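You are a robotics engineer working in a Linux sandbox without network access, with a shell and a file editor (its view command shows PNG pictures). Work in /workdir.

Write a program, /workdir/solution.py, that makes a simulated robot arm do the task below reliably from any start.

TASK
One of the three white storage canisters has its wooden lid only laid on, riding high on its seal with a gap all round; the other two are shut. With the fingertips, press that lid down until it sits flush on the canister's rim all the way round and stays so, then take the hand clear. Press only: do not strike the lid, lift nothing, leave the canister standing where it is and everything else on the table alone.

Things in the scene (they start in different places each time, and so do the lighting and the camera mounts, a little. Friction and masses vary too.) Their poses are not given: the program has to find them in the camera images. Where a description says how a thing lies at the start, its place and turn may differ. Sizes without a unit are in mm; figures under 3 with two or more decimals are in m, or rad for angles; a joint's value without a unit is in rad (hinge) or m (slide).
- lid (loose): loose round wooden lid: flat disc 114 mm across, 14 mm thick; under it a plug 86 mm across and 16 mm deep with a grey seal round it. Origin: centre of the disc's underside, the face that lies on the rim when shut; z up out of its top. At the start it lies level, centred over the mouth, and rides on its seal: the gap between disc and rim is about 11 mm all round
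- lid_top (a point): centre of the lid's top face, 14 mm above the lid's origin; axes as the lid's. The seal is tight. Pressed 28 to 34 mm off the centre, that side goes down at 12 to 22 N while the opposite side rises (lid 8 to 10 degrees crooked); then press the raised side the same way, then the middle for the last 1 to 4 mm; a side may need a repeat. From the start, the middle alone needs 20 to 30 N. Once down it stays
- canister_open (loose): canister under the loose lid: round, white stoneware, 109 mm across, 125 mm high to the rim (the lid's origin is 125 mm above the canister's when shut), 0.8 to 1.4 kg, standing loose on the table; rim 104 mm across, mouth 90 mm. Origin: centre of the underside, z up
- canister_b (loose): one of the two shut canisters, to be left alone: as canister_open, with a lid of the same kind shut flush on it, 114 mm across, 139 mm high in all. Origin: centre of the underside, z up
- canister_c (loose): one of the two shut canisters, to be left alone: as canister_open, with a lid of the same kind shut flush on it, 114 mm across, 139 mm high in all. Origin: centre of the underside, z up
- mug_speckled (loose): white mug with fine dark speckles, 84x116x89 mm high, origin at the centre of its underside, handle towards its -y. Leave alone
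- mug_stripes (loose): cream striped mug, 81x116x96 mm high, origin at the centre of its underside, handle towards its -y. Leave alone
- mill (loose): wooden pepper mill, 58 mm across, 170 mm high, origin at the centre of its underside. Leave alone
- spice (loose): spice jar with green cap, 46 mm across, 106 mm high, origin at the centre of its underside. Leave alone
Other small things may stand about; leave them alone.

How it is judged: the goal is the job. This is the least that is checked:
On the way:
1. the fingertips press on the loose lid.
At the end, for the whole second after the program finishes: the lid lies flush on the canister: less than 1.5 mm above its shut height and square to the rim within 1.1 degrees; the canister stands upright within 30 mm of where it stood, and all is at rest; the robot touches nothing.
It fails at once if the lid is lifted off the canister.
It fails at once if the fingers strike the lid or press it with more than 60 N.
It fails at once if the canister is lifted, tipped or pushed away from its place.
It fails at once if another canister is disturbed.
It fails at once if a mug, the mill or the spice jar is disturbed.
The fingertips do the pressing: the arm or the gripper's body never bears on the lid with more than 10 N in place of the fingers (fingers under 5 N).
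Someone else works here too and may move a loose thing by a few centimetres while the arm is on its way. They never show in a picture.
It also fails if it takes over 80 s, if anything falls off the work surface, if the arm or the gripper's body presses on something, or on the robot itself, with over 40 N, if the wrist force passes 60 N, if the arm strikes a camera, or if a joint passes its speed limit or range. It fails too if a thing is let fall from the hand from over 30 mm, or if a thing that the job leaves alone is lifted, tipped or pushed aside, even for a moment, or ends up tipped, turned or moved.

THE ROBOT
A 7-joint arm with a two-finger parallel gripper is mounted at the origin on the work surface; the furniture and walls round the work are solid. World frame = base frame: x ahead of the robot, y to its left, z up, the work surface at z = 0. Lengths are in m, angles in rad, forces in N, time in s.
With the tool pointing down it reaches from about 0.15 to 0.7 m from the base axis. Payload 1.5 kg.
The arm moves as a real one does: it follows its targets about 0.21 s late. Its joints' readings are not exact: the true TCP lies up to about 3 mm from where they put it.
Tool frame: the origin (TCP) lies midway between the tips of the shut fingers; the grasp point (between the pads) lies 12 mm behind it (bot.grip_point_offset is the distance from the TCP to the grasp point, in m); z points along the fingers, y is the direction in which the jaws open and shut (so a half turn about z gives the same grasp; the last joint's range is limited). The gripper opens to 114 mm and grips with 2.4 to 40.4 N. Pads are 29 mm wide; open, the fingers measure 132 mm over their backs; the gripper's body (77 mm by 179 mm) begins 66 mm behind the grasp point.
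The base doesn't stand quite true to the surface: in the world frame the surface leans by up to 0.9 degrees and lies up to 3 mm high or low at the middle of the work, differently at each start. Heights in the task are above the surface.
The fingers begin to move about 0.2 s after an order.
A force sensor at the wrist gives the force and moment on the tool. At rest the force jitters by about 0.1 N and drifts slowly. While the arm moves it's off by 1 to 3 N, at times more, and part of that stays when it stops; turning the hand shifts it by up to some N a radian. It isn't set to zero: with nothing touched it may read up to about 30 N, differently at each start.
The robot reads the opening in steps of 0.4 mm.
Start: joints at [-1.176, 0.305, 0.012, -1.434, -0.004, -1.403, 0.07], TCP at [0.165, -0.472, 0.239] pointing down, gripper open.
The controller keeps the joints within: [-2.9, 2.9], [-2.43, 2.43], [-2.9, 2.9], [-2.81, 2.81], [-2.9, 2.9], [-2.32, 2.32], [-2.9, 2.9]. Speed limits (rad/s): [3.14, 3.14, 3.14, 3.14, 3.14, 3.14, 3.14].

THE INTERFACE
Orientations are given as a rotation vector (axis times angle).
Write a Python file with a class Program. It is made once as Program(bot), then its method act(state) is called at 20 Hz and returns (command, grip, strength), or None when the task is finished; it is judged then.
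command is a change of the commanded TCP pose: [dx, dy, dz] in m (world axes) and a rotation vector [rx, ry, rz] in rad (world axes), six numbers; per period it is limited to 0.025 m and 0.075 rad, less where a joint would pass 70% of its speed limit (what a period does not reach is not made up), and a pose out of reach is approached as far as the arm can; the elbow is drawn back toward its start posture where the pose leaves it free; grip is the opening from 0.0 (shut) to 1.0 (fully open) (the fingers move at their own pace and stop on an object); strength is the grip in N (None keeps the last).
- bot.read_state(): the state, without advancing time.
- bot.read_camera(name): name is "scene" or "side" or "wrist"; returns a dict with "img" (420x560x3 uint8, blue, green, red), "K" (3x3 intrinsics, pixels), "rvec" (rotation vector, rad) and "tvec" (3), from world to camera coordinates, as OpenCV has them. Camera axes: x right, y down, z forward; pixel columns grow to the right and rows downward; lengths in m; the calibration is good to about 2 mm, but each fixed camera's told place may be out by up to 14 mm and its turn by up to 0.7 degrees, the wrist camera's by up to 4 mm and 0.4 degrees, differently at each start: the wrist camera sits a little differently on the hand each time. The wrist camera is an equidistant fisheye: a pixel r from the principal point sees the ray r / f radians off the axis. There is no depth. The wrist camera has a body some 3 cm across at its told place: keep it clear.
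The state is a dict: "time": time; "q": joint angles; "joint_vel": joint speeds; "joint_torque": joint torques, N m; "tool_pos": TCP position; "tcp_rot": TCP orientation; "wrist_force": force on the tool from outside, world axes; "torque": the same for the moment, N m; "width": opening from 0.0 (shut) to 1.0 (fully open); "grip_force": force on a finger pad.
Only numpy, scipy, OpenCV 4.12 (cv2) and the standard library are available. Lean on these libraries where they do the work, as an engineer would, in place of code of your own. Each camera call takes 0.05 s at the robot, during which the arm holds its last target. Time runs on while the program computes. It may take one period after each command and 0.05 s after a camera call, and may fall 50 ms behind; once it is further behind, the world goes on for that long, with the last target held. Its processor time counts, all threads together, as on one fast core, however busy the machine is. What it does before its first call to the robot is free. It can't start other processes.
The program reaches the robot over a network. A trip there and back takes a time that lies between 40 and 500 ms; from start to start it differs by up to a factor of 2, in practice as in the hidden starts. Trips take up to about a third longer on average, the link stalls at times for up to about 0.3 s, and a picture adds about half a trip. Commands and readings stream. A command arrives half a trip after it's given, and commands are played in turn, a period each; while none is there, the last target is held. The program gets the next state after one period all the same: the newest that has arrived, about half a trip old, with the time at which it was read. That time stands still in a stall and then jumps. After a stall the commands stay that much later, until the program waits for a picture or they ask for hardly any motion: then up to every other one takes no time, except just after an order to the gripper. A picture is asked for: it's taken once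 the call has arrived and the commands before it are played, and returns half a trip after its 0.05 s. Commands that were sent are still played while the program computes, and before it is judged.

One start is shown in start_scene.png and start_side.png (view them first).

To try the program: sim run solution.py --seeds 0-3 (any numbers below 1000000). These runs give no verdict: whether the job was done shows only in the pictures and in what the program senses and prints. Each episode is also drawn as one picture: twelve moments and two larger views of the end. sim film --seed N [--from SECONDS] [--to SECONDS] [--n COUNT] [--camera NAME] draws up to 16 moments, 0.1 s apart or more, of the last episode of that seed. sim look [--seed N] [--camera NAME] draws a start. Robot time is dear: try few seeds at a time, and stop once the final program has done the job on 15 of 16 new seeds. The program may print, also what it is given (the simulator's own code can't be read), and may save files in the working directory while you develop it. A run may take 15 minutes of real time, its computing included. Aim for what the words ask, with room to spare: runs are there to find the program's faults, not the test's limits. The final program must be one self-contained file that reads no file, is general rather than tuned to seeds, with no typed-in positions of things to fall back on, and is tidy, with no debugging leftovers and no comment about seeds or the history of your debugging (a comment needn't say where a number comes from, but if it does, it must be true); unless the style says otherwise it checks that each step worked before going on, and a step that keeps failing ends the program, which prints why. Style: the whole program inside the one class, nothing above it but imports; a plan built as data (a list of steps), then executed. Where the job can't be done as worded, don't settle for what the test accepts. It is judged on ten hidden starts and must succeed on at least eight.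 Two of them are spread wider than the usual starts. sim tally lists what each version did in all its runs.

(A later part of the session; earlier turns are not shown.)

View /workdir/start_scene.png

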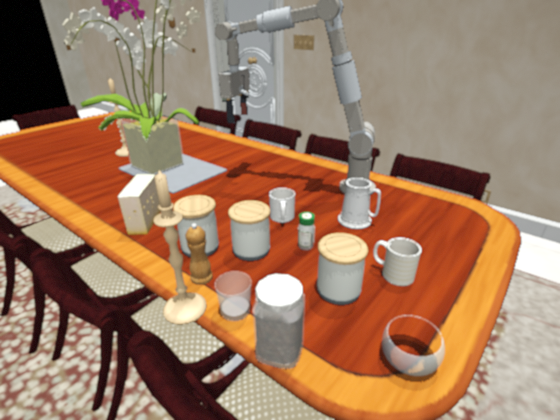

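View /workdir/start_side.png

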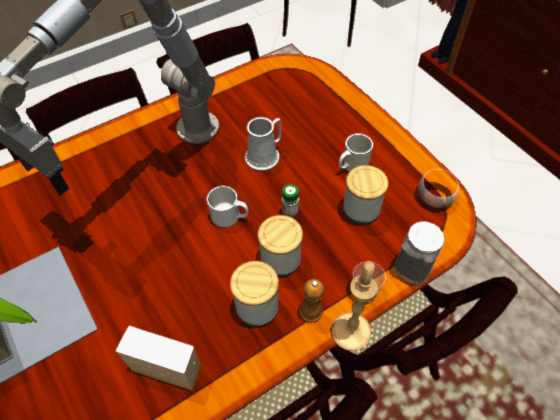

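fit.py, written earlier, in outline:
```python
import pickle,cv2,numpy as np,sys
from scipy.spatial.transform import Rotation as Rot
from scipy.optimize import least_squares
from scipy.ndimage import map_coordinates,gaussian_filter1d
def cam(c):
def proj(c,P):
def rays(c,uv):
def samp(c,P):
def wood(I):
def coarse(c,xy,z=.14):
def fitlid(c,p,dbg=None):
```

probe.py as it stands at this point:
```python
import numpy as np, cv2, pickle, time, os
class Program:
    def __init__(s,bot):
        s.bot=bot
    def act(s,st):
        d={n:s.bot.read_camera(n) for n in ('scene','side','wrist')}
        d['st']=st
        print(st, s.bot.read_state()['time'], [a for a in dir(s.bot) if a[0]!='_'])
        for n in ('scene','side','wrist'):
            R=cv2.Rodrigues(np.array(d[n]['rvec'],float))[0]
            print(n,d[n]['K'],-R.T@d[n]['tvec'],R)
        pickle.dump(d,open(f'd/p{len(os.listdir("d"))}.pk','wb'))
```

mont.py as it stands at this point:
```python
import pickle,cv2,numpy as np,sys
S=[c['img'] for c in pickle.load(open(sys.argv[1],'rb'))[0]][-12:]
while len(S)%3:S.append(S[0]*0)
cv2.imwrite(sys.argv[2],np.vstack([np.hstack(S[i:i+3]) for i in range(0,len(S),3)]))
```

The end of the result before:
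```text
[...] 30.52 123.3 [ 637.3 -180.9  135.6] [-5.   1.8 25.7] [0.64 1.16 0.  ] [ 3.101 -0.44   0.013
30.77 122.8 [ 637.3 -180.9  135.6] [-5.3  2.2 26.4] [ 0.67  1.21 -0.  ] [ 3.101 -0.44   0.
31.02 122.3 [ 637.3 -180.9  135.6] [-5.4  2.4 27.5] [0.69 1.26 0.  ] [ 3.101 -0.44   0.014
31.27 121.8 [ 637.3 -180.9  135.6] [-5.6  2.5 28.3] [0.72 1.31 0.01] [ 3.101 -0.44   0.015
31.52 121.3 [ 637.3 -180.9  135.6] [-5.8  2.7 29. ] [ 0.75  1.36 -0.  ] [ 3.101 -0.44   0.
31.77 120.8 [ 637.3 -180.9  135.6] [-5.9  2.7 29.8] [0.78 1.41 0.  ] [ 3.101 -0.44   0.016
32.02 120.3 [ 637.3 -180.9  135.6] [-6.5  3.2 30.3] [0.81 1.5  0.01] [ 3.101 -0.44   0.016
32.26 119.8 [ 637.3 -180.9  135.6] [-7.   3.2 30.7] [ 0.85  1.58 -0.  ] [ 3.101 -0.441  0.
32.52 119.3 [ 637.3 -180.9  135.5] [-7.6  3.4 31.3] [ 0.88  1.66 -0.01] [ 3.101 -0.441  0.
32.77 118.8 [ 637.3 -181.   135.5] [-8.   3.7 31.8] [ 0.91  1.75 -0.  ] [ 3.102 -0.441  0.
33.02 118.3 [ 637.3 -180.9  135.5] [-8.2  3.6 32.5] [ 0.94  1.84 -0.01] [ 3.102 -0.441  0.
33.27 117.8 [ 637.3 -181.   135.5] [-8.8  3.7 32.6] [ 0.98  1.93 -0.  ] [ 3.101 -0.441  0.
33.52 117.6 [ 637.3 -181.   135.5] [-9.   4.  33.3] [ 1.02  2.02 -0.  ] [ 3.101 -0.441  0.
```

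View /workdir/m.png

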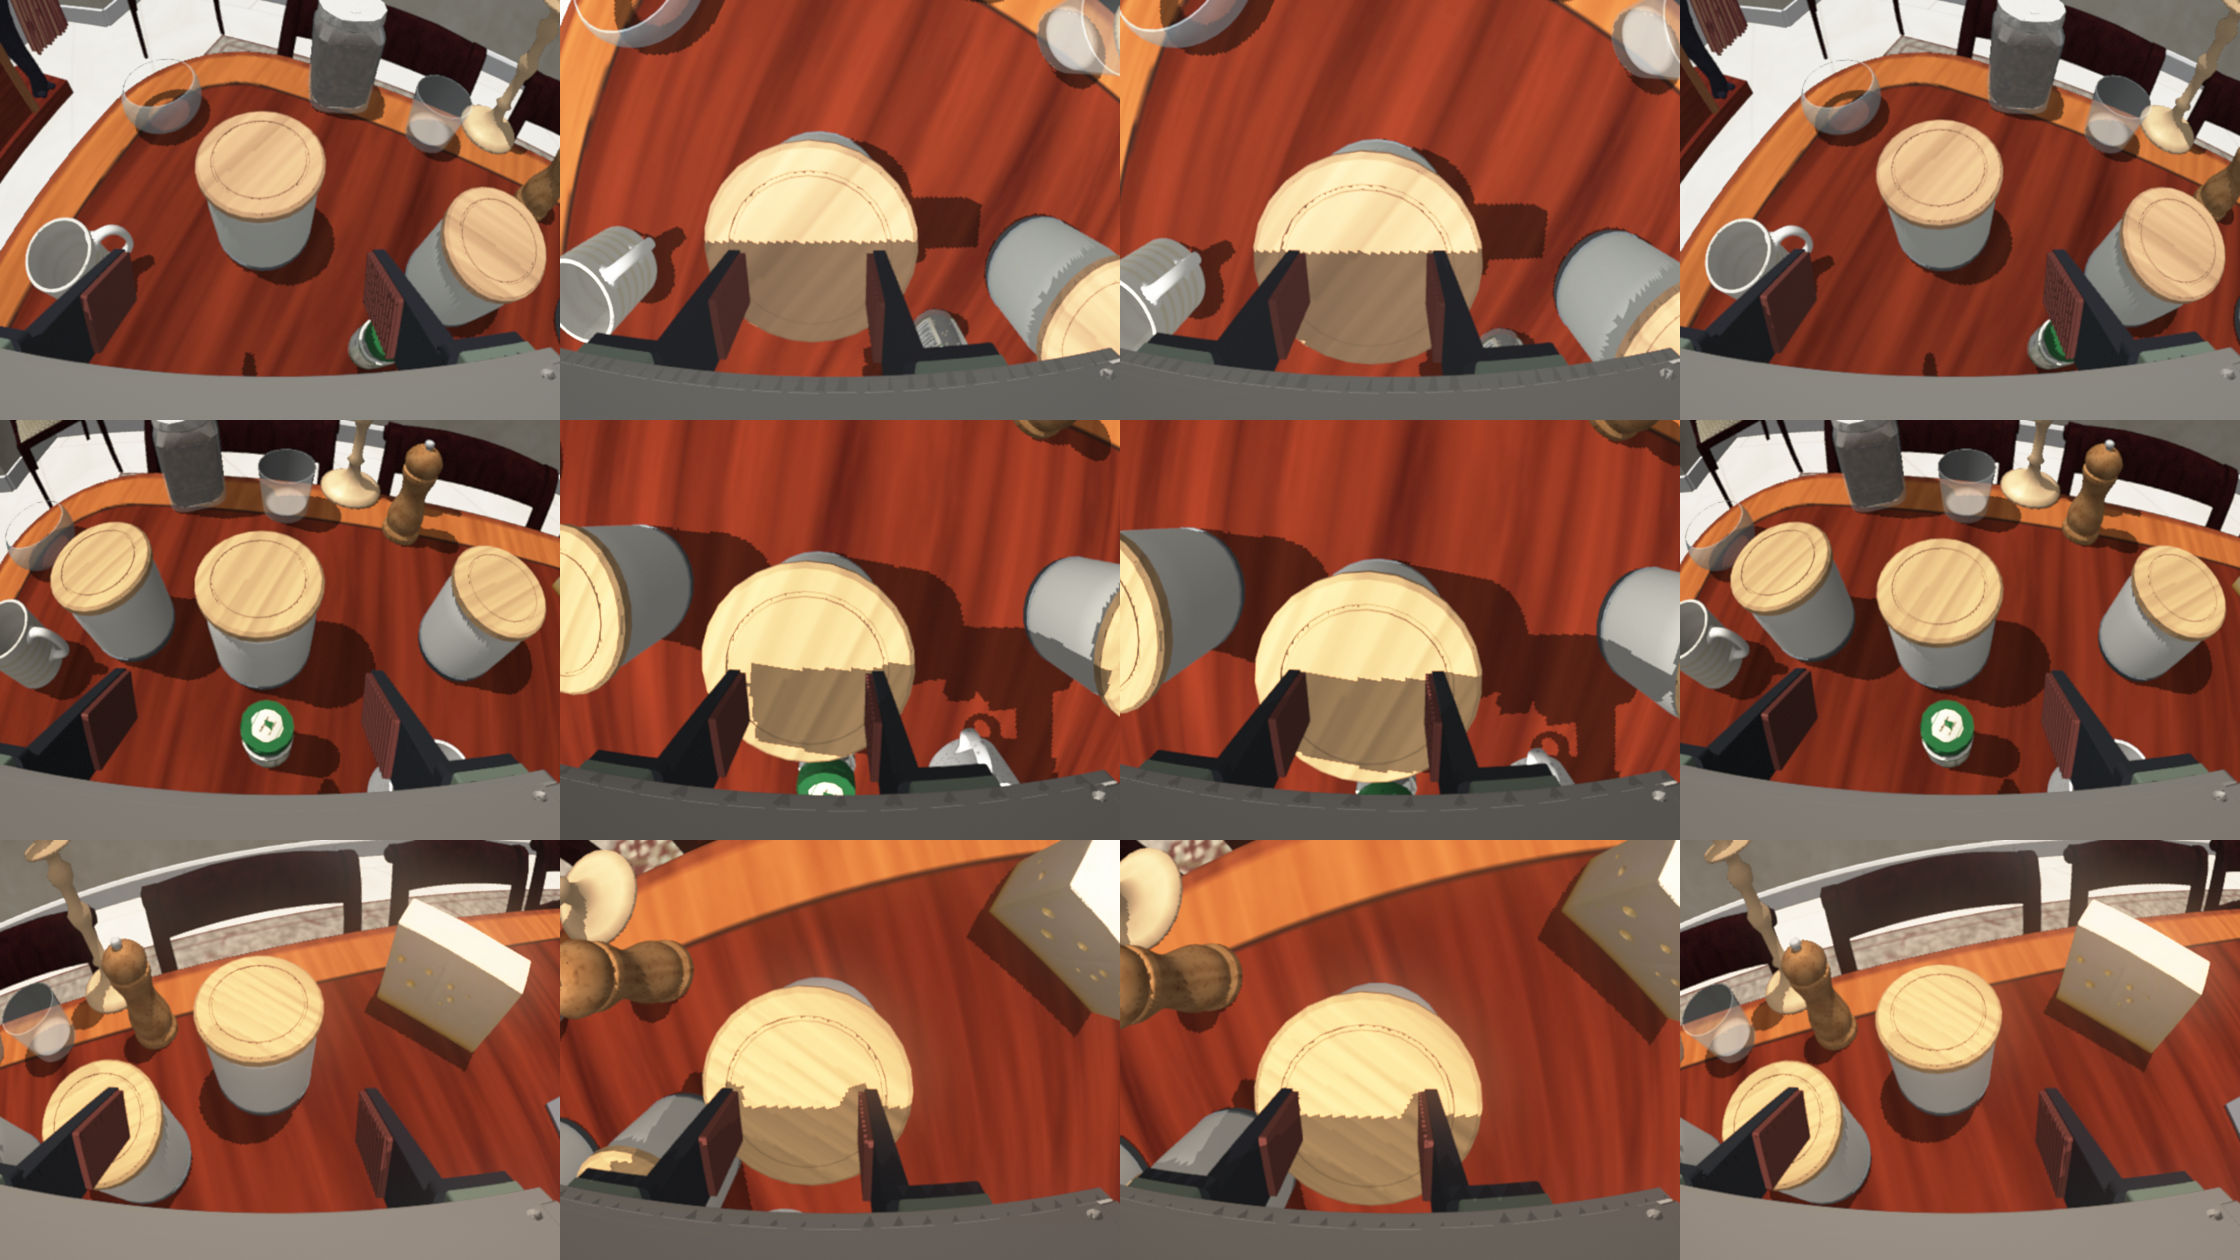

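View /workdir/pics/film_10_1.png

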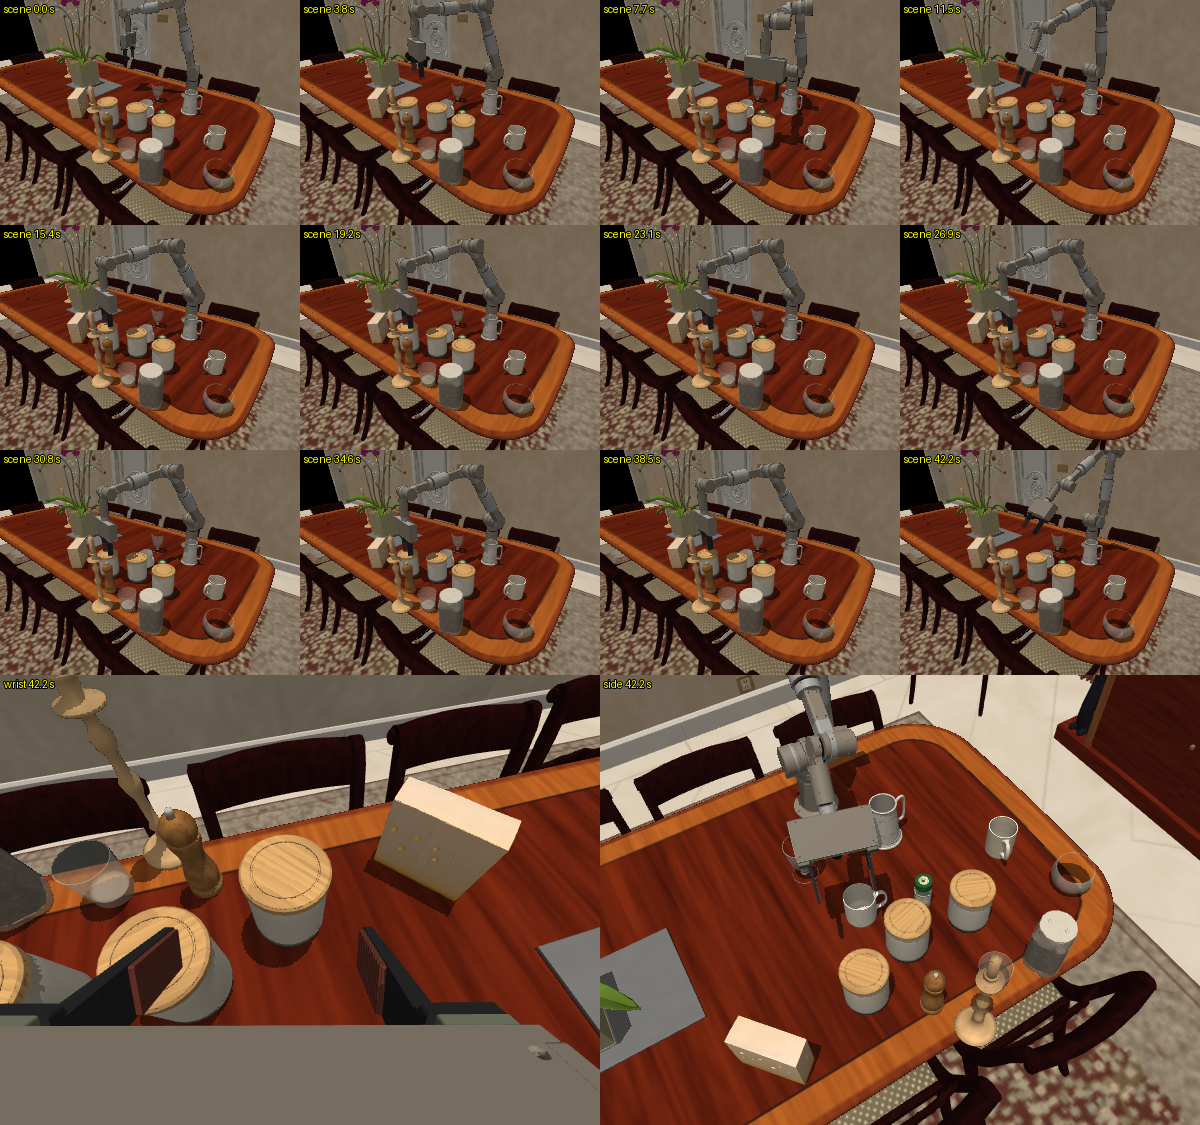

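```bash
cd /workdir; cat > solution.py <<'E'
import cv2
import numpy as np
from scipy.ndimage import gaussian_filter1d
from scipy.optimize import least_squares
from scipy.spatial.transform import Rotation


class Program:
    """Finds the canister whose lid rides high and presses that lid flush.

    A fixed camera finds the three lids. The wrist camera takes each one's height from the size of
    its outline, which tells the loose one without touching any. Two fingertips, spread either side
    of its centre so that it goes down level, press it to a set force. Slanted views from before
    and after show whether it has gone down by the whole gap and lies square.

    Lengths are in m, angles in rad, forces in N. Steps are generators that yield one command a period.
    """

    PERIOD = 0.05
    TRIES = 3
    LAST_RETRY_TIME = 58.0

    LID_COUNT = 3
    LID_RADIUS = 0.057
    SHUT_HEIGHT = 0.139
    GAP = 0.011
    OUTLINE_DEPTHS = (0.003, 0.012)  # below the lid's top: far and near outline of its rounded edge

    REACH = 0.75
    CLEAR_HEIGHT = 0.235
    HOVER = 0.012
    FINGER_SPREAD = 0.5
    SLANT = 0.75

    TRAVEL_SPEED = 0.2
    TURN_SPEED = 0.6
    NEAR_SPEED = 0.04
    PRESS_SPEED = 0.004

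    TOUCH_FORCE = 3.0
    PRESS_FORCES = (31.0, 36.0, 40.0)  # first press and repeats
    SIDE_FORCE_LIMIT = 12.0
    SIDE_YIELD = 0.0002  # m/s of sideways give per N

    CENTRE_TOLERANCE = 0.002
    GAP_TOLERANCE = 0.001
    TILT_TOLERANCE = np.radians(0.8)

    class StepFailed(Exception):
        """A step's check did not pass; the message says why."""

    class View:
        """A picture with its camera model."""

        def __init__(self, shot, fisheye):
            self.image = shot["img"].astype(np.float32)
            self.matrix = np.asarray(shot["K"], float)
            self.rotation = Rotation.from_rotvec(np.ravel(shot["rvec"])).as_matrix()
            self.origin = -self.rotation.T @ np.ravel(shot["tvec"])
            self.fisheye = fisheye

        def colours(self, points):
            """The colours seen at a 2-D grid of world points; black outside the picture."""
            local = (points - self.origin) @ self.rotation.T
            off_axis = np.linalg.norm(local[..., :2], axis=-1, keepdims=True) + 1e-12
            depth = local[..., 2:]
            scale = np.arctan2(off_axis, depth) / off_axis if self.fisheye else 1 / depth
            pixels = local[..., :2] * scale * np.diag(self.matrix)[:2] + self.matrix[:2, 2]
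            return cv2.remap(self.image, pixels.astype(np.float32), None, cv2.INTER_CUBIC)

    def __init__(self, bot):
        self.bot = bot
        self.state = None
        self.position = None  # commanded TCP pose
        self.orientation = None
        self.rest_force = None  # wrist reading with nothing touched

        self.places = []  # rough (x, y) of every lid
        self.lid = None  # centre of the loose lid's top
        self.reference = None  # its height and lean before any press
        self.crooked = np.zeros(2)  # its normal's (x, y) lean since then
        self.presses = 0

        # Each row: the step, and the step to go back to if its check fails.
        self.plan = [
            (self.find_lids, self.find_lids),
            (self.pick_loose_lid, self.pick_loose_lid),
            (self.record_lid, self.record_lid),
            (self.centre_over_lid, self.centre_over_lid),
            (self.touch_lid, self.centre_over_lid),
            (self.press_lid, self.centre_over_lid),
            (self.take_hand_clear, self.take_hand_clear),
            (self.check_flush, self.centre_over_lid),
        ]
        self.commands = self.execute()

    def act(self, state):
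        self.state = state
        command = next(self.commands, None)
        return None if command is None else (command, self.FINGER_SPREAD, None)

    def execute(self):
        self.adopt_measured_pose()
        steps = [step for step, _ in self.plan]
        failures = [0] * len(steps)
        index = 0
        while index < len(steps):
            step, fallback = self.plan[index]
            try:
                yield from step()
                index += 1
            except self.StepFailed as reason:
                failures[index] += 1
                print(f"{step.__name__} failed: {reason}")
                yield from self.rise()
                if failures[index] >= self.TRIES or self.state["time"] > self.LAST_RETRY_TIME:
                    print(f"Stopped, out of tries or time at {step.__name__}: {reason}")
                    return
                index = steps.index(fallback)
        print("Done: the lid is flush and the hand is clear.")

    # Steps

    def find_lids(self):
        for camera in ("side", "scene"):
            yield from self.hold(1)
            view = self.View(self.bot.read_camera(camera), fisheye=False)
            discs = self.find_discs(view, np.zeros(2), self.REACH, self.SHUT_HEIGHT + self.GAP / 2)
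            if len(discs) >= self.LID_COUNT:
                self.places = sorted(discs[:self.LID_COUNT], key=self.bearing)
                return
        raise self.StepFailed("neither fixed camera shows three lids")

    def pick_loose_lid(self):
        tops = []
        for place in self.places:
            top = np.append(place, self.SHUT_HEIGHT + self.GAP / 2)
            top, _ = yield from self.measure_lid(top, self.overhead_pose, 0.035)
            if any(np.linalg.norm(top - other) < 1.5 * self.LID_RADIUS for other in tops):
                raise self.StepFailed("the same lid was measured twice")
            tops.append(top)
        tops = np.array(tops)
        self.places = tops[:, :2]

        # Try each lid as the raised one, allowing for a common offset, the table's lean and noise.
        spread = self.places - self.places.mean(axis=0)
        covariance = 0.004 ** 2 + 0.008 ** 2 * spread @ spread.T + 0.001 ** 2 * np.eye(len(tops))
        errors = tops[:, 2] - self.SHUT_HEIGHT - self.GAP * np.eye(len(tops))
        misfits = np.array([error @ np.linalg.solve(covariance, error) for error in errors])
        best, second = np.argsort(misfits)[:2]
        print(f"Lid heights {np.round(tops[:, 2] * 1000, 1)} mm, misfits {np.round(misfits, 1)}")
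        if misfits[second] - misfits[best] < 2.0:
            raise self.StepFailed("no lid stands clearly above the others")
        self.lid = tops[best]

    def record_lid(self):
        self.lid, lean = yield from self.measure_lid(self.lid, self.slanted_pose, 0.01)
        self.reference = (self.lid[2], lean)

    def centre_over_lid(self):
        position, orientation = self.pressing_pose(self.lid)
        yield from self.move([*position[:2], self.CLEAR_HEIGHT], orientation)
        self.lid, _ = yield from self.look_at_lid(self.lid)
        for _ in range(4):
            position, orientation = self.pressing_pose(self.lid)
            yield from self.move(position, orientation, self.NEAR_SPEED)
            self.lid, _ = yield from self.look_at_lid(self.lid)
            if self.off_centre() < self.CENTRE_TOLERANCE:
                return
        raise self.StepFailed(f"the hand stays {self.off_centre() * 1000:.0f} mm off the lid's centre")

    def touch_lid(self):
        readings = []
        for _ in range(5):
            yield from self.hold(1)
            readings.append(self.state["wrist_force"])
        self.rest_force = np.mean(readings, axis=0)
        yield from self.push(self.TOUCH_FORCE, self.lid[2] - 0.008, lambda force: self.PRESS_SPEED)
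        view = self.View(self.bot.read_camera("wrist"), fisheye=True)
        self.lid, _ = self.locate_lid(view, self.lid)
        if self.off_centre() > 3 * self.CENTRE_TOLERANCE:
            raise self.StepFailed("the lid is no longer centred under the fingers")

    def press_lid(self):
        goal = self.PRESS_FORCES[min(self.presses, len(self.PRESS_FORCES) - 1)]
        self.presses += 1

        def speed(force):
            return np.clip(0.0003 * (goal - force), 0.001, self.PRESS_SPEED)

        yield from self.push(goal, self.lid[2] - self.GAP - 0.008, speed)
        yield from self.hold(10)
        print(f"Pressed with {self.contact_force()[2]:.0f} N")

    def take_hand_clear(self):
        yield from self.rise()
        yield from self.hold(10)
        for _ in range(40):
            if self.state["tool_pos"][2] > self.CLEAR_HEIGHT - 0.02:
                return
            yield from self.hold(1)
        self.adopt_measured_pose()
        raise self.StepFailed("the hand did not rise")

    def check_flush(self):
        self.lid, lean = yield from self.measure_lid(self.lid, self.slanted_pose, 0.01)
        height, level = self.reference
        drop = height - self.lid[2]
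        self.crooked = lean - level
        tilt = np.linalg.norm(self.crooked)
        finding = f"the lid is {drop * 1000:.1f} mm down and {np.degrees(tilt):.1f} degrees off square"
        if drop < self.GAP - self.GAP_TOLERANCE or tilt > self.TILT_TOLERANCE:
            raise self.StepFailed(finding)
        print(f"Checked: {finding}")

    # Poses

    @staticmethod
    def bearing(point):
        return np.arctan2(point[1], point[0])

    @staticmethod
    def hand_orientation(yaw, slant=0.0):
        """Fingers down with the camera on the side of yaw, then swung out that way by slant."""
        return Rotation.from_euler("ZYX", [yaw, -slant, np.pi])

    def viewing_pose(self, lid, setback, slant):
        yaw = self.bearing(lid)
        radius = max(np.linalg.norm(lid[:2]) - setback, 0.33)
        position = [radius * np.cos(yaw), radius * np.sin(yaw), self.CLEAR_HEIGHT]
        return position, self.hand_orientation(yaw, slant)

    def overhead_pose(self, lid):
        return self.viewing_pose(lid, 0.045, 0.0)

    def slanted_pose(self, lid):
        return self.viewing_pose(lid, 0.13, self.SLANT)

    def pressing_pose(self, lid):
        """Just above the lid's centre; on a crooked lid, turned to put one finger over the high side."""
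        yaw = self.bearing(lid)
        tilt = np.linalg.norm(self.crooked)
        if tilt > self.TILT_TOLERANCE:
            yaw += (self.bearing(self.crooked) - yaw) % np.pi - np.pi / 2
        return lid + [0, 0, self.HOVER + tilt * self.LID_RADIUS], self.hand_orientation(yaw)

    def off_centre(self):
        return np.linalg.norm(self.state["tool_pos"][:2] - self.lid[:2])

    # Motion

    def adopt_measured_pose(self):
        """With the arm at rest and touching nothing, count further commands from where it is."""
        self.position = np.array(self.state["tool_pos"], float)
        self.orientation = Rotation.from_rotvec(self.state["tcp_rot"])

    def command(self, shift, turn=(0.0, 0.0, 0.0)):
        self.position = self.position + shift
        self.orientation = Rotation.from_rotvec(turn) * self.orientation
        return np.concatenate([shift, turn])

    def hold(self, periods):
        for _ in range(periods):
            yield np.zeros(6)

    def move(self, position, orientation, speed=TRAVEL_SPEED):
        """A straight move that starts and stops smoothly, at the given mean speed."""
        shift = position - self.position
        turn = (orientation * self.orientation.inv()).as_rotvec()
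        duration = max(np.linalg.norm(shift) / speed, np.linalg.norm(turn) / self.TURN_SPEED, 0.4)
        phase = np.linspace(0, 1, int(duration / self.PERIOD) + 2)
        for share in np.diff(phase ** 2 * (3 - 2 * phase)):
            yield self.command(shift * share, turn * share)

    def rise(self):
        height = max(self.position[2], self.CLEAR_HEIGHT)
        yield from self.move([*self.position[:2], height], self.orientation, 2 * self.NEAR_SPEED)

    def contact_force(self):
        return self.state["wrist_force"] - self.rest_force

    def push(self, goal, floor, speed):
        """Go down at speed(force) until the force reaches goal, giving way to sideways forces."""
        lowest_command = floor - 0.03  # the arm is springy: under load it stays above its command
        last_time = None
        while True:
            force = self.contact_force()
            if np.linalg.norm(force[:2]) > self.SIDE_FORCE_LIMIT:
                raise self.StepFailed("the fingers push the canister sideways")
            if force[2] >= goal:
                return
            if self.state["tool_pos"][2] < floor or self.position[2] < lowest_command:
                raise self.StepFailed(f"met only {force[2]:.0f} N of the {goal:.0f} N expected")
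            stalled = self.state["time"] == last_time
            last_time = self.state["time"]
            give = self.SIDE_YIELD * force[:2] if force[2] > self.TOUCH_FORCE else np.zeros(2)
            velocity = np.zeros(3) if stalled else np.append(give, -speed(force[2]))
            yield self.command(velocity * self.PERIOD)

    # Seeing

    def measure_lid(self, lid, pose_for, tolerance):
        """Measure a lid from pose_for(lid), aiming again if it is not where it was expected."""
        for _ in range(self.TRIES):
            aim = lid[:2]
            yield from self.move(*pose_for(lid))
            lid, lean = yield from self.look_at_lid(lid)
            if np.linalg.norm(lid[:2] - aim) < tolerance:
                return lid, lean
        raise self.StepFailed("the lid does not stay in one place")

    def look_at_lid(self, expected):
        """Let the arm come to rest in free air, then locate the lid with the wrist camera."""
        yield from self.hold(8)
        for _ in range(5):
            yield from self.hold(5)
            shot = self.bot.read_camera("wrist")
            self.state = self.bot.read_state()
            if np.abs(self.state["joint_vel"]).max() < 0.03:
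                self.adopt_measured_pose()
                return self.locate_lid(self.View(shot, fisheye=True), expected)
        raise self.StepFailed("the arm does not come to rest")

    def locate_lid(self, view, expected):
        discs = self.find_discs(view, expected[:2], 0.1, expected[2])
        if not discs:
            raise self.StepFailed("the wrist camera shows no lid where one was expected")
        nearest = min(discs, key=lambda disc: np.linalg.norm(disc - expected[:2]))
        return self.fit_lid(view, np.append(nearest, expected[2]))

    @staticmethod
    def wood_mask(colours):
        """1 where the colour is pale wood, lit or shaded: yellower than the table, warmer than stoneware."""
        blue, green, red = cv2.split(np.maximum(colours, 1))
        wood = (red > 50) & (green > 0.63 * red) & (green < 1.03 * red) & (blue > 0.3 * red) & (blue < 0.82 * red)
        return wood.astype(np.float32)

    def find_discs(self, view, centre, reach, height):
        """The (x, y) of lid-sized wooden discs within reach of centre at that height, best first."""
        cell = 0.002
        axis = np.arange(-reach - 1.3 * self.LID_RADIUS, reach + 1.3 * self.LID_RADIUS, cell)
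        offsets = np.stack(np.meshgrid(axis, axis), axis=-1)
        wood = self.wood_mask(view.colours(np.insert(centre + offsets, 2, height, axis=-1)))

        size = int(1.3 * self.LID_RADIUS / cell)
        radii = np.hypot(*np.mgrid[-size:size + 1, -size:size + 1]) * cell / self.LID_RADIUS
        face, surround = radii < 0.95, (radii > 1.08) & (radii < 1.28)
        scores = cv2.filter2D(wood, -1, face / face.sum() - 0.5 * surround / surround.sum())
        scores[np.linalg.norm(offsets, axis=-1) > reach] = 0

        discs = []
        while True:
            _, score, _, (column, row) = cv2.minMaxLoc(scores)
            if score < 0.55:
                return discs
            discs.append(centre + offsets[row, column])
            cv2.circle(scores, (column, row), int(1.7 * self.LID_RADIUS / cell), 0, -1)

    def fit_lid(self, view, guess):
        """Fit the lid's disc to its outline; gives the centre of its top and its normal's (x, y) lean."""
        angles = np.linspace(0, 2 * np.pi, 180, endpoint=False)
        spokes = np.column_stack([np.cos(angles), np.sin(angles), np.zeros_like(angles)])

        def axes(pose):
            return Rotation.from_rotvec([-pose[4], pose[3], 0]).as_matrix()

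        def misfit_mm(pose, rays, depths):
            eye, local = (view.origin - pose[:3]) @ axes(pose), rays @ axes(pose)
            hits = eye + local * ((-depths - eye[2]) / local[:, 2])[:, None]
            radial = np.linalg.norm(hits[:, :2], axis=1) - self.LID_RADIUS
            return np.append(radial * 1000, 5 * pose[3:])  # a weak pull to level, for views from above

        pose = np.append(guess, [0.0, 0.0])
        for window in (0.012, 0.007, 0.004):
            near = spokes @ ((view.origin - pose[:3]) @ axes(pose)) > self.LID_RADIUS
            depths = np.where(near, self.OUTLINE_DEPTHS[1], self.OUTLINE_DEPTHS[0])
            radii = self.LID_RADIUS + np.arange(-window, window, 0.00025)
            points = spokes[:, None] * radii[:, None]
            points[..., 2] = -depths[:, None]
            points = points @ axes(pose).T + pose[:3]
            edges, found = self.find_edges(view.colours(points), points)
            if found.mean() < 0.4:
                raise self.StepFailed("too little of the lid's outline shows")
            fit = least_squares(misfit_mm, pose, args=(edges[found] - view.origin, depths[found]),
                                loss="cauchy", f_scale=0.4, x_scale=[0.001] * 3 + [0.02] * 2, max_nfev=25)
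            pose = fit.x
        if np.sum(np.abs(fit.fun) < 0.7) < 0.45 * len(spokes) or abs(pose[2] - self.SHUT_HEIGHT) > 0.03:
            raise self.StepFailed("the outline does not fit a lid on a canister")
        return pose[:3], pose[3:]

    def find_edges(self, colours, points):
        """Along each row of points, where the wood ends, refined by the colour gradient; and if it does."""
        ending = -gaussian_filter1d(self.wood_mask(colours), 4, axis=1, order=1, mode="nearest")
        around = np.abs(np.arange(ending.shape[1]) - ending.argmax(axis=1)[:, None]) <= 7
        gradient = gaussian_filter1d(colours, 2, axis=1, order=1, mode="nearest")
        weights = ((gradient ** 2).sum(axis=2) * around + 1e-9)[..., None]
        return (weights * points).sum(axis=1) / weights.sum(axis=1), ending.max(axis=1) > 0.08
E
cat > off.py <<'E'
import pickle,numpy as np,time
from solution import Program
P=Program(None)
for f in ['v0','v1','v2','w0','w1','w2']:
    S,log,L=pickle.load(open(f'd/{f}.pk','rb'));print(f)
    xy=[c for c in S if c['tag']=='near'][0]['st']['tool_pos'][:2]
    for c in S:
        t=time.process_time()
        if c['name']!='wrist':
            if c['tag']=='start':print(c['name'],np.round(P.find_discs(P.View(c,False),np.zeros(2),.75,.145),3).tolist(),round(time.process_time()-t,3))
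            continue
        e=L[int(c['tag'][-1])] if c['tag'][-1].isdigit() else xy
        p,l=P.locate_lid(P.View(c,True),np.r_[e,.145]); print(c['tag'],(p*1e3).round(1),np.degrees(l).round(2),round(time.process_time()-t,3))
# heights of tall clutter
from fit import cam
d=pickle.load(open('d/p0.pk','rb'))
import cv2
cv2.imwrite('m.png',cv2.resize(np.hstack([d['scene']['img'],d['side']['img']]),None,fx=1.5,fy=1.5))
E
python3 off.py
cat > mk.py <<'E'
import sys
# wraps solution.py with a logger (and optional injected fault) for development runs
src=open('solution.py').read().replace('class Program:','class Base:')
src+='''
import pickle
class Spy:
    def __init__(s,b): s.b=b; s.shots=[]
    def read_state(s): return s.b.read_state()
    def read_camera(s,n):
        c=s.b.read_camera(n); s.shots.append(dict(c,name=n,st=s.b.read_state())); return c
class Program(Base):
    def __init__(s,bot):
        super().__init__(Spy(bot)); s.log=[]; s.fits=[]
    def locate_lid(s,v,e):
        r=super().locate_lid(v,e); s.fits.append((s.state['time'],e,*r)); return r
    def act(s,st):
        r=super().act(st); s.log.append(dict(st,cmd=s.position.copy(),f0=s.rest_force))
        if r is None:
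            F=np.array([l['wrist_force']-l['f0'] for l in s.log if l['f0'] is not None and l['tool_pos'][2]<.165] or [[0,0,0]])
            key='%03d_%03d'%(s.lid[0]*1e3,s.lid[1]*1e3) if s.lid is not None else 'none'
            print('key',key,'side max %.1f'%np.linalg.norm(F[:,:2],axis=1).max(),'jumps',[int(1e3*np.linalg.norm(f[1][:2]-f[2][:2])) for f in s.fits])
            pickle.dump((s.bot.shots,s.log,s.fits),open(f'd/r_{key}.pk','wb'))
        return r
'''
if len(sys.argv)>1: src+=open(sys.argv[1]).read()
open('dev.py','w').write(src)
E
python3 mk.py; sim run dev.py --seeds 3-6
```

```text
v0
scene [[0.544, 0.018], [0.564, -0.212], [0.496, 0.232], [0.01, -0.716], [0.688, -0.29], [0.15, -0.728], [0.13, -0.236], [0.742, -0.092], [0.722, -0.2], [0.102, 0.238]] 0.169
side [[0.572, -0.212], [0.548, 0.016], [0.52, 0.25], [-0.506, 0.032], [-0.498, -0.136], [-0.576, -0.052], [-0.664, -0.342]] 0.124
obl0 [ 571.5 -210.2  136. ] [ 0.3  -0.88] 0.026
obl1 [547.   17.5 137.7] [ 0.22 -1.05] 0.024
obl2 [526.2 243.4 150.3] [ 0.31 -0.93] 0.022
top2 [525.4 242.5 154.1] [ 0.07 -0.22] 0.021
top1 [546.3  16.4 141.5] [-0.1  -0.83] 0.019
top0 [ 571.  -210.7  139.4] [ 0.   -0.93] 0.02
near [ 570.9 -211.   139.4] [ 0.18 -0.96] 0.02
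half [ 570.9 -211.   139.4] [ 0.14 -0.95] 0.021
shut [ 570.9 -211.   139.5] [ 0.14 -0.88] 0.021
v1
scene [[0.624, 0.17], [0.616, -0.002], [0.656, -0.172], [-0.104, -0.404], [0.11, 0.586], [-0.354, -0.072], [-0.744, 0.08], [-0.424, 0.47], [0.574, -0.482], [-0.658, 0.29], [-0.192, 0.436], [-0.278, 0.362], [-0.488, 0.274], [0.14, -0.722], [-0.478, -0.086], [-0.374, 0.344], [-0.228, -0.014], [0.474, -0.558], [-0.678, -0.174], [-0.518, -0.21], [-0.602, -0.26], [-0.588, -0.132], [-0.086, 0.444], [-0.68, -0.316], [-0.186, 0.57], [-0.112, 0.028], [0.024, 0.508], [0.408, -0.628], [0.684, -0.306], [-0.662, 0.13]] 0.111
side [[0.598, 0.14], [0.644, -0.192], [0.586, -0.04], [0.136, -0.048], [-0.376, -0.466], [-0.496, -0.146], [-0.494, -0.008], [-0.496, -0.364], [-0.082, 0.032], [-0.634, -0.392], [-0.44, 0.084], [0.494, 0.31], [-0.01, -0.47], [-0.562, -0.076], [-0.284, -0.494]] 0.099
obl0 [ 637.8 -181.   143.4] [ 0.73 -0.16] 0.022
obl1 [571.3 -24.7 133.8] [ 0.8  -0.13] 0.021
obl2 [582.5 157.8 133. ] [ 0.49 -0.14] 0.021
top2 [581.5 157.5 136.1] [ 1.12 -0.2 ] 0.02
top1 [570.4 -24.9 136.9] [ 0.64 -0.82] 0.02
top0 [ 636.9 -180.3  147.2] [0.97 0.07] 0.019
near [ 636.5 -180.   147.2] [0.31 0.66] 0.019
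half [ 636.4 -180.   147.7] [-0.4   0.64] 0.02
shut [ 636.3 -180.   147.6] [-0.7   0.95] 0.02
v2
scene [[0.556, 0.27], [0.598, -0.114], [0.542, 0.104], [-0.714, -0.228], [-0.524, -0.18], [0.7, -0.268], [-0.456, -0.098], [-0.618, -0.2]] 0.136
side [[0.594, -0.158], [0.542, 0.086], [0.554, 0.25], [-0.698, -0.256], [-0.44, 0.022], [-0.436, -0.134], [-0.54, -0.03]] 0.096
obl0 [ 566.5 -161.8  130.1] [-0.49 -1.24] 0.022
obl1 [523.9  81.4 144. ] [-0.03 -1.  ] 0.019
obl2 [530.4 249.4 134.6] [ 0.1  -1.44] 0.021
top2 [528.1 248.5 138.4] [-0.16 -1.35] 0.02
top1 [521.3  80.8 148.2] [-0.23 -0.58] 0.02
top0 [ 564.4 -161.   134.4] [-0.17 -1.66] 0.021
near [ 563.9 -160.5  134.4] [-0.59 -0.93] 0.02
half [ 563.9 -160.6  134.6] [-0.62 -0.58] 0.021
shut [ 563.9 -160.6  134.4] [-0.62 -1.15] 0.021
w0
scene [[0.544, 0.018], [0.564, -0.212], [0.496, 0.232], [0.01, -0.716], [0.688, -0.29], [0.15, -0.728], [0.13, -0.236], [0.742, -0.092], [0.722, -0.2], [0.102, 0.238]] 0.099
side [[0.572, -0.212], [0.548, 0.016], [0.52, 0.25], [-0.506, 0.032], [-0.498, -0.136], [-0.576, -0.052], [-0.664, -0.342]] 0.098
top0 [ 570.9 -210.7  139.3] [-0.08 -1.1 ] 0.021
top1 [546.3  16.4 141.4] [-0.19 -1.08] 0.019
top2 [525.4 242.4 154.1] [-0.04 -0.39] 0.021
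oblA [526.2 242.8 150.5] [ 0.36 -0.69] 0.022
near [525.6 241.9 154.5] [ 0.11 -0.8 ] 0.02
down [525.6 242.1 143.2] [-0.35 -0.56] 0.023
oblB [526.  242.8 139.1] [ 0.35 -0.95] 0.022
w1
scene [[0.556, 0.27], [0.598, -0.114], [0.542, 0.104], [-0.714, -0.228], [-0.524, -0.18], [0.7, -0.268], [-0.456, -0.098], [-0.618, -0.2]] 0.102
side [[0.594, -0.158], [0.542, 0.086], [0.554, 0.25], [-0.698, -0.256], [-0.44, 0.022], [-0.436, -0.134], [-0.54, -0.03]] 0.099
top0 [ 564.3 -161.1  134.1] [-0.1  -1.72] 0.021
top1 [521.2  80.8 148.2] [-0.43 -0.68] 0.019
top2 [528.1 248.4 138.5] [-0.24 -1.43] 0.02
oblA [523.9  80.9 143.8] [-0.05 -0.89] 0.021
near [521.   81.  148.6] [-0.97 -0.32] 0.02
down [520.9  81.2 137.3] [-1.15  0.07] 0.022
oblB [523.8  81.1 132.4] [-0.36 -0.9 ] 0.02
w2
scene [[0.624, 0.17], [0.616, -0.002], [0.656, -0.172], [-0.104, -0.404], [0.11, 0.586], [-0.354, -0.072], [-0.744, 0.08], [-0.424, 0.47], [0.574, -0.482], [-0.658, 0.29], [-0.192, 0.436], [-0.278, 0.362], [-0.488, 0.274], [0.14, -0.722], [-0.478, -0.086], [-0.374, 0.344], [-0.228, -0.014], [0.474, -0.558], [-0.678, -0.174], [-0.518, -0.21], [-0.602, -0.26], [-0.588, -0.132], [-0.086, 0.444], [-0.68, -0.316], [-0.186, 0.57], [-0.112, 0.028], [0.024, 0.508], [0.408, -0.628], [0.684, -0.306], [-0.662, 0.13]] 0.097
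side [[0.598, 0.14], [0.644, -0.192], [0.586, -0.04], [0.136, -0.048], [-0.376, -0.466], [-0.496, -0.146], [-0.494, -0.008], [-0.496, -0.364], [-0.082, 0.032], [-0.634, -0.392], [-0.44, 0.084], [0.494, 0.31], [-0.01, -0.47], [-0.562, -0.076], [-0.284, -0.494]] 0.099
top0 [ 636.8 -180.3  146.9] [ 1.  -0.2] 0.019
top1 [570.4 -24.8 136.7] [ 0.82 -0.67] 0.019
top2 [581.5 157.5 136.1] [ 1.31 -0.23] 0.02
oblA [ 637.8 -181.6  143.3] [ 0.6  -0.05] 0.02
near [ 636.6 -180.4  147.5] [0.19 0.09] 0.02
down [ 636.7 -180.8  136. ] [ 0.31 -0.03] 0.02
oblB [ 637.4 -181.7  132.4] [ 0.77 -0.16] 0.02
seed 3: ran (40.63 s, 0.23 s of it while the program computed)
  peaks (forces smoothed over 0.04 s; joint_speed as a share of its limit): {'wrist_N': 32.56, 'joint_speed': 0.35}
  printed:
    pick_loose_lid failed: the arm does not come to rest
    Lid heights [146.6 137.2 138. ] mm, misfits [  1.  174.9  43.5]
    record_lid failed: the arm does not come to rest
    Pressed with 31 N
    Checked: the lid is 11.0 mm down and 0.2 degrees off square
    Done: the lid is flush and the hand is clear.
    key 465_-127 side max 7.0 jumps [14, 19, 23, 0, 0, 0, 0, 0]
seed 4: ran (37.63 s, 0.23 s of it while the program computed)
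  peaks (forces smoothed over 0.04 s; joint_speed as a share of its limit): {'wrist_N': 32.3, 'joint_speed': 0.37}
  printed:
    pick_loose_lid failed: the arm does not come to rest
    Lid heights [137.2 147.9 135.8] mm, misfits [174.    0.6 211.1]
    Pressed with 31 N
    Checked: the lid is 11.1 mm down and 0.2 degrees off square
    Done: the lid is flush and the hand is clear.
    key 530_049 side max 6.2 jumps [9, 9, 8, 14, 3, 3, 0, 0, 3]
seed 5: ran (40.21 s, 0.17 s of it while the program computed)
  peaks (forces smoothed over 0.04 s; joint_speed as a share of its limit): {'wrist_N': 31.26, 'joint_speed': 0.42}
  printed:
    pick_loose_lid failed: the arm does not come to rest
    Lid heights [131.2 134.9 148. ] mm, misfits [ 59.6 220.2   3.8]
    Pressed with 31 N
    Checked: the lid is 11.4 mm down and 0.2 degrees off square
    Done: the lid is flush and the hand is clear.
    key 573_216 side max 5.1 jumps [6, 6, 8, 1, 2, 0, 0, 1]
seed 6: ran (40.13 s, 0.14 s of it while the program computed)
  peaks (forces smoothed over 0.04 s; joint_speed as a share of its limit): {'wrist_N': 31.76, 'joint_speed': 0.41}
  printed:
    Lid heights [140.7 142.2 153.6] mm, misfits [ 39.1 155.4   1. ]
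    Pressed with 32 N
    Checked: the lid is 11.3 mm down and 0.4 degrees off square
    Done: the lid is flush and the hand is clear.
    key 527_276 side max 6.0 jumps [18, 21, 18, 0, 0, 0, 0, 0]
seed 3 drawn, picture: /workdir/pics/film_14_3.png
seed 4 drawn, picture: /workdir/pics/film_14_4.png
seed 5 drawn, picture: /workdir/pics/film_14_5.png
seed 6 drawn, picture: /workdir/pics/film_14_6.png
4 run
```

```bash
cd /workdir; cat > an.py <<'E'
import pickle,numpy as np,glob,cv2
from solution import Program
P=Program(None)
np.set_printoptions(suppress=True,linewidth=200)
S,log,fits=pickle.load(open('d/r_465_-127.pk','rb'))
for c in S: print(round(c['st']['time'],2),c['st']['joint_vel'].round(3),(c['st']['tool_pos']*1e3).round(1),c['st']['q'].round(2))
for l in [l for l in log if l['f0'] is not None][:330:8]: print(round(l['time'],2),(l['cmd']*1e3).round(1),(l['tool_pos']*1e3).round(1),(l['wrist_force']-l['f0']).round(1))
T=[]
for f in sorted(glob.glob('d/r_*')+glob.glob('d/v*')):
    S=pickle.load(open(f,'rb'))[0]
    for c in [[c for c in S if c['name']=='side'][0],[c for c in S if c['name']=='wrist'][-1]]:
        T.append(np.vstack([c['img'],np.uint8(P.wood_mask(c['img'].astype('f'))[...,None]*[255,255,255])])[::2,::2])
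cv2.imwrite('m.png',np.vstack([np.hstack(T[0::2]),np.hstack(T[1::2])]))
E
python3 an.py
```

View /workdir/m.png

```text
0.2 [-0.002 -0.    -0.002  0.    -0.005  0.     0.001] [ 168.4 -470.8  238.3] [-1.17  0.3   0.01 -1.43 -0.   -1.4   0.07]
3.48 [ 0.069  0.008 -0.079  0.012  0.011  0.    -0.013] [ 433.2 -119.6  235.2] [-0.4   0.16  0.24 -1.62 -0.04 -1.36  0.12]
3.92 [ 0.054  0.008 -0.062  0.009  0.008  0.001 -0.011] [ 433.3 -119.5  235.2] [-0.37  0.17  0.22 -1.62 -0.04 -1.36  0.12]
4.37 [ 0.051  0.007 -0.059  0.008  0.008  0.001 -0.01 ] [ 433.3 -119.5  235.2] [-0.36  0.17  0.19 -1.62 -0.04 -1.36  0.12]
4.81 [ 0.047  0.006 -0.055  0.009  0.008  0.    -0.01 ] [ 433.3 -119.5  235.2] [-0.34  0.17  0.18 -1.61 -0.03 -1.36  0.11]
5.26 [ 0.041  0.006 -0.048  0.007  0.008 -0.    -0.008] [ 433.2 -119.4  235.2] [-0.32  0.17  0.16 -1.61 -0.03 -1.36  0.11]
7.03 [ 0.025  0.004 -0.03   0.004  0.005 -0.    -0.006] [ 433.3 -119.4  235.2] [-0.26  0.18  0.08 -1.6  -0.02 -1.36  0.09]
7.47 [ 0.021  0.003 -0.024  0.002  0.004  0.001 -0.004] [ 433.3 -119.4  235.2] [-0.25  0.18  0.07 -1.6  -0.02 -1.36  0.09]
9.12 [ 0.031  0.006 -0.041  0.007  0.013  0.001 -0.012] [516.9   7.  235.1] [-0.03  0.33  0.15 -1.41 -0.05 -1.41  0.11]
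9.57 [ 0.022  0.003 -0.03   0.005  0.009 -0.    -0.008] [516.9   7.3 235. ] [-0.02  0.33  0.14 -1.41 -0.05 -1.41  0.1 ]
10.02 [ 0.021  0.004 -0.029  0.005  0.009 -0.001 -0.008] [516.9   7.3 235. ] [-0.02  0.33  0.13 -1.41 -0.04 -1.41  0.1 ]
11.72 [ 0.03   0.005 -0.043  0.008  0.017 -0.001 -0.013] [535.1 160.  235. ] [ 0.23  0.42  0.19 -1.28 -0.08 -1.45  0.12]
12.18 [ 0.022  0.004 -0.032  0.005  0.013 -0.    -0.01 ] [534.8 160.9 235. ] [ 0.24  0.42  0.17 -1.27 -0.07 -1.45  0.11]
12.61 [ 0.02   0.003 -0.031  0.006  0.012  0.    -0.01 ] [534.8 160.9 235. ] [ 0.25  0.42  0.16 -1.27 -0.07 -1.45  0.11]
13.09 [ 0.017  0.003 -0.025  0.004  0.01  -0.001 -0.008] [534.8 160.9 235. ] [ 0.25  0.42  0.15 -1.27 -0.06 -1.45  0.11]
15.54 [-0.059 -0.     0.033 -0.001  0.056  0.014 -0.059] [340.6 -93.2 234.9] [ 0.04 -0.53 -0.04 -2.44 -0.4  -0.54  0.53]
15.98 [-0.048 -0.     0.027 -0.     0.047  0.008 -0.049] [340.7 -93.1 235. ] [ 0.03 -0.53 -0.03 -2.44 -0.38 -0.54  0.52]
16.43 [-0.046 -0.001  0.026  0.     0.047  0.008 -0.049] [340.6 -93.1 234.9] [ 0.01 -0.53 -0.02 -2.44 -0.37 -0.53  0.5 ]
16.88 [-0.04  -0.     0.023  0.     0.041  0.006 -0.042] [340.6 -93.1 234.8] [-0.01 -0.53 -0.02 -2.44 -0.35 -0.53  0.48]
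17.31 [-0.042  0.001  0.024 -0.     0.043  0.007 -0.045] [340.5 -93.  234.6] [-0.02 -0.53 -0.01 -2.44 -0.34 -0.53  0.47]
19.07 [-0.029 -0.001  0.017  0.001  0.031  0.004 -0.033] [340.7 -93.1 235. ] [-0.09 -0.54  0.03 -2.44 -0.26 -0.52  0.39]
19.51 [-0.027 -0.     0.015  0.001  0.029  0.003 -0.029] [340.7 -93.1 235. ] [-0.1  -0.54  0.04 -2.44 -0.25 -0.52  0.38]
21.68 [-0.001 -0.001  0.012  0.001 -0.008 -0.004  0.004] [ 466.4 -126.6  234.9] [-0.16  0.28 -0.05 -1.48  0.01 -1.38  0.06]
24.42 [-0.003 -0.     0.004  0.    -0.002 -0.     0.001] [ 465.2 -127.9  159. ] [-0.17  0.32 -0.03 -1.63  0.01 -1.19  0.06]
28.93 [ 0.    -0.     0.001 -0.001 -0.     0.001  0.001] [ 465.3 -128.   144.6] [-0.18  0.33 -0.02 -1.66  0.01 -1.15  0.06]
39.23 [-0.018 -0.     0.012 -0.002  0.021  0.004 -0.022] [340.2 -93.6 235.1] [-0.16 -0.54  0.07 -2.43 -0.19 -0.51  0.31]
24.65 [ 465.2 -127.9  158.8] [ 465.2 -127.9  159. ] [ 0.2 -0.  -0. ]
25.06 [ 465.2 -127.9  157.2] [ 465.2 -127.9  158.6] [-0.1  0.3 -0.1]
25.46 [ 465.2 -127.9  155.6] [ 465.2 -127.9  157.4] [-0.1  0.  -0. ]
25.86 [ 465.2 -127.9  154. ] [ 465.2 -127.9  155.5] [ 0.4 -0.5 -0.1]
26.27 [ 465.2 -127.9  152.4] [ 465.2 -127.9  153.9] [ 0.1  0.  -0.2]
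26.65 [ 465.2 -127.9  150.8] [ 465.2 -127.9  152.4] [-0.  -0.4 -0.4]
27.07 [ 465.2 -127.9  149.2] [ 465.2 -127.9  150.7] [ 0.3 -0.7 -0.4]
27.46 [ 465.2 -127.9  147.6] [ 465.2 -127.9  149.1] [ 0.1 -0.6 -0.8]
27.87 [ 465.2 -127.9  146. ] [ 465.2 -127.9  147.5] [-0.  -0.9 -0.4]
28.26 [ 465.2 -127.9  144.4] [ 465.2 -127.9  145.9] [-0.1 -0.8 -0.5]
28.66 [ 465.2 -127.9  142.8] [ 465.3 -128.   145. ] [ 0.  -0.4  2.7]
29.27 [ 465.2 -127.9  141.2] [ 465.3 -128.   144.5] [ 0.3 -0.2  7.1]
29.68 [ 465.2 -127.8  139.6] [ 465.3 -128.   143.9] [ 0.1  0.7 10. ]
30.07 [ 465.2 -127.8  138. ] [ 465.5 -127.9  142.4] [-0.1  0.3  9.4]
30.47 [ 465.2 -127.8  136.4] [ 465.7 -127.8  138.3] [ 0.5 -0.5  3.6]
30.88 [ 465.2 -127.8  134.8] [ 465.4 -127.8  136.1] [0.8 0.3 2.4]
31.26 [ 465.3 -127.8  133.2] [ 465.5 -127.8  135.1] [0.4 0.4 3.4]
31.68 [ 465.3 -127.8  131.6] [ 465.3 -127.8  134.4] [-0.1  0.4  7.7]
32.07 [ 465.3 -127.7  130. ] [ 465.3 -127.8  134.3] [-0.1  0.5 11.4]
32.47 [ 465.2 -127.7  128.4] [ 465.3 -127.8  134.2] [-1.8  0.7 16.1]
32.88 [ 465.  -127.7  127. ] [ 465.3 -127.8  134. ] [-3.2  0.8 21.4]
33.27 [ 464.7 -127.6  126.1] [ 465.4 -127.8  133.9] [-4.2  1.  26.2]
33.67 [ 464.3 -127.5  125.7] [ 465.3 -127.8  133.9] [-5.   1.2 28.9]
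34.07 [ 463.9 -127.4  125.3] [ 465.4 -127.8  133.9] [-5.7  1.3 30. ]
34.48 [ 463.4 -127.3  124.9] [ 465.4 -127.8  133.8] [-6.1  1.6 30.5]
34.87 [ 463.2 -127.2  124.8] [ 465.4 -127.8  133.8] [-6.5  1.7 31.3]
35.27 [ 463.2 -127.2  128.3] [ 465.4 -127.9  133.8] [-6.3  1.9 31.1]
35.67 [ 463.2 -127.2  162.4] [ 465.3 -127.8  134.1] [ 0.4 -0.3 12.1]
36.08 [ 463.2 -127.2  208.2] [ 462.5 -127.2  166. ] [ 0.1  0.3 -0.2]
36.48 [ 463.2 -127.2  234.6] [ 463.4 -127.3  212.1] [ 0.2 -0.9  0.1]
36.88 [ 463.2 -127.2  235. ] [ 463.2 -127.3  233.5] [-0.1 -0.6 -0.2]
37.27 [ 451.3 -124.   235. ] [ 463.1 -127.3  235. ] [ 0.5 -0.4 -0.4]
37.67 [ 401.8 -110.3  235. ] [ 445.4 -124.5  236.8] [ 1.6 -0.9  0.6]
38.08 [352.2 -96.7 235. ] [ 393.  -111.7  237.8] [ 1.4 -0.  -0.3]
38.48 [340.3 -93.4 235. ] [347.1 -98.5 238.5] [-0.6  0.4  0.8]
38.87 [340.3 -93.4 235. ] [340.  -94.3 236.2] [ 0.2 -0.6 -0.4]
```

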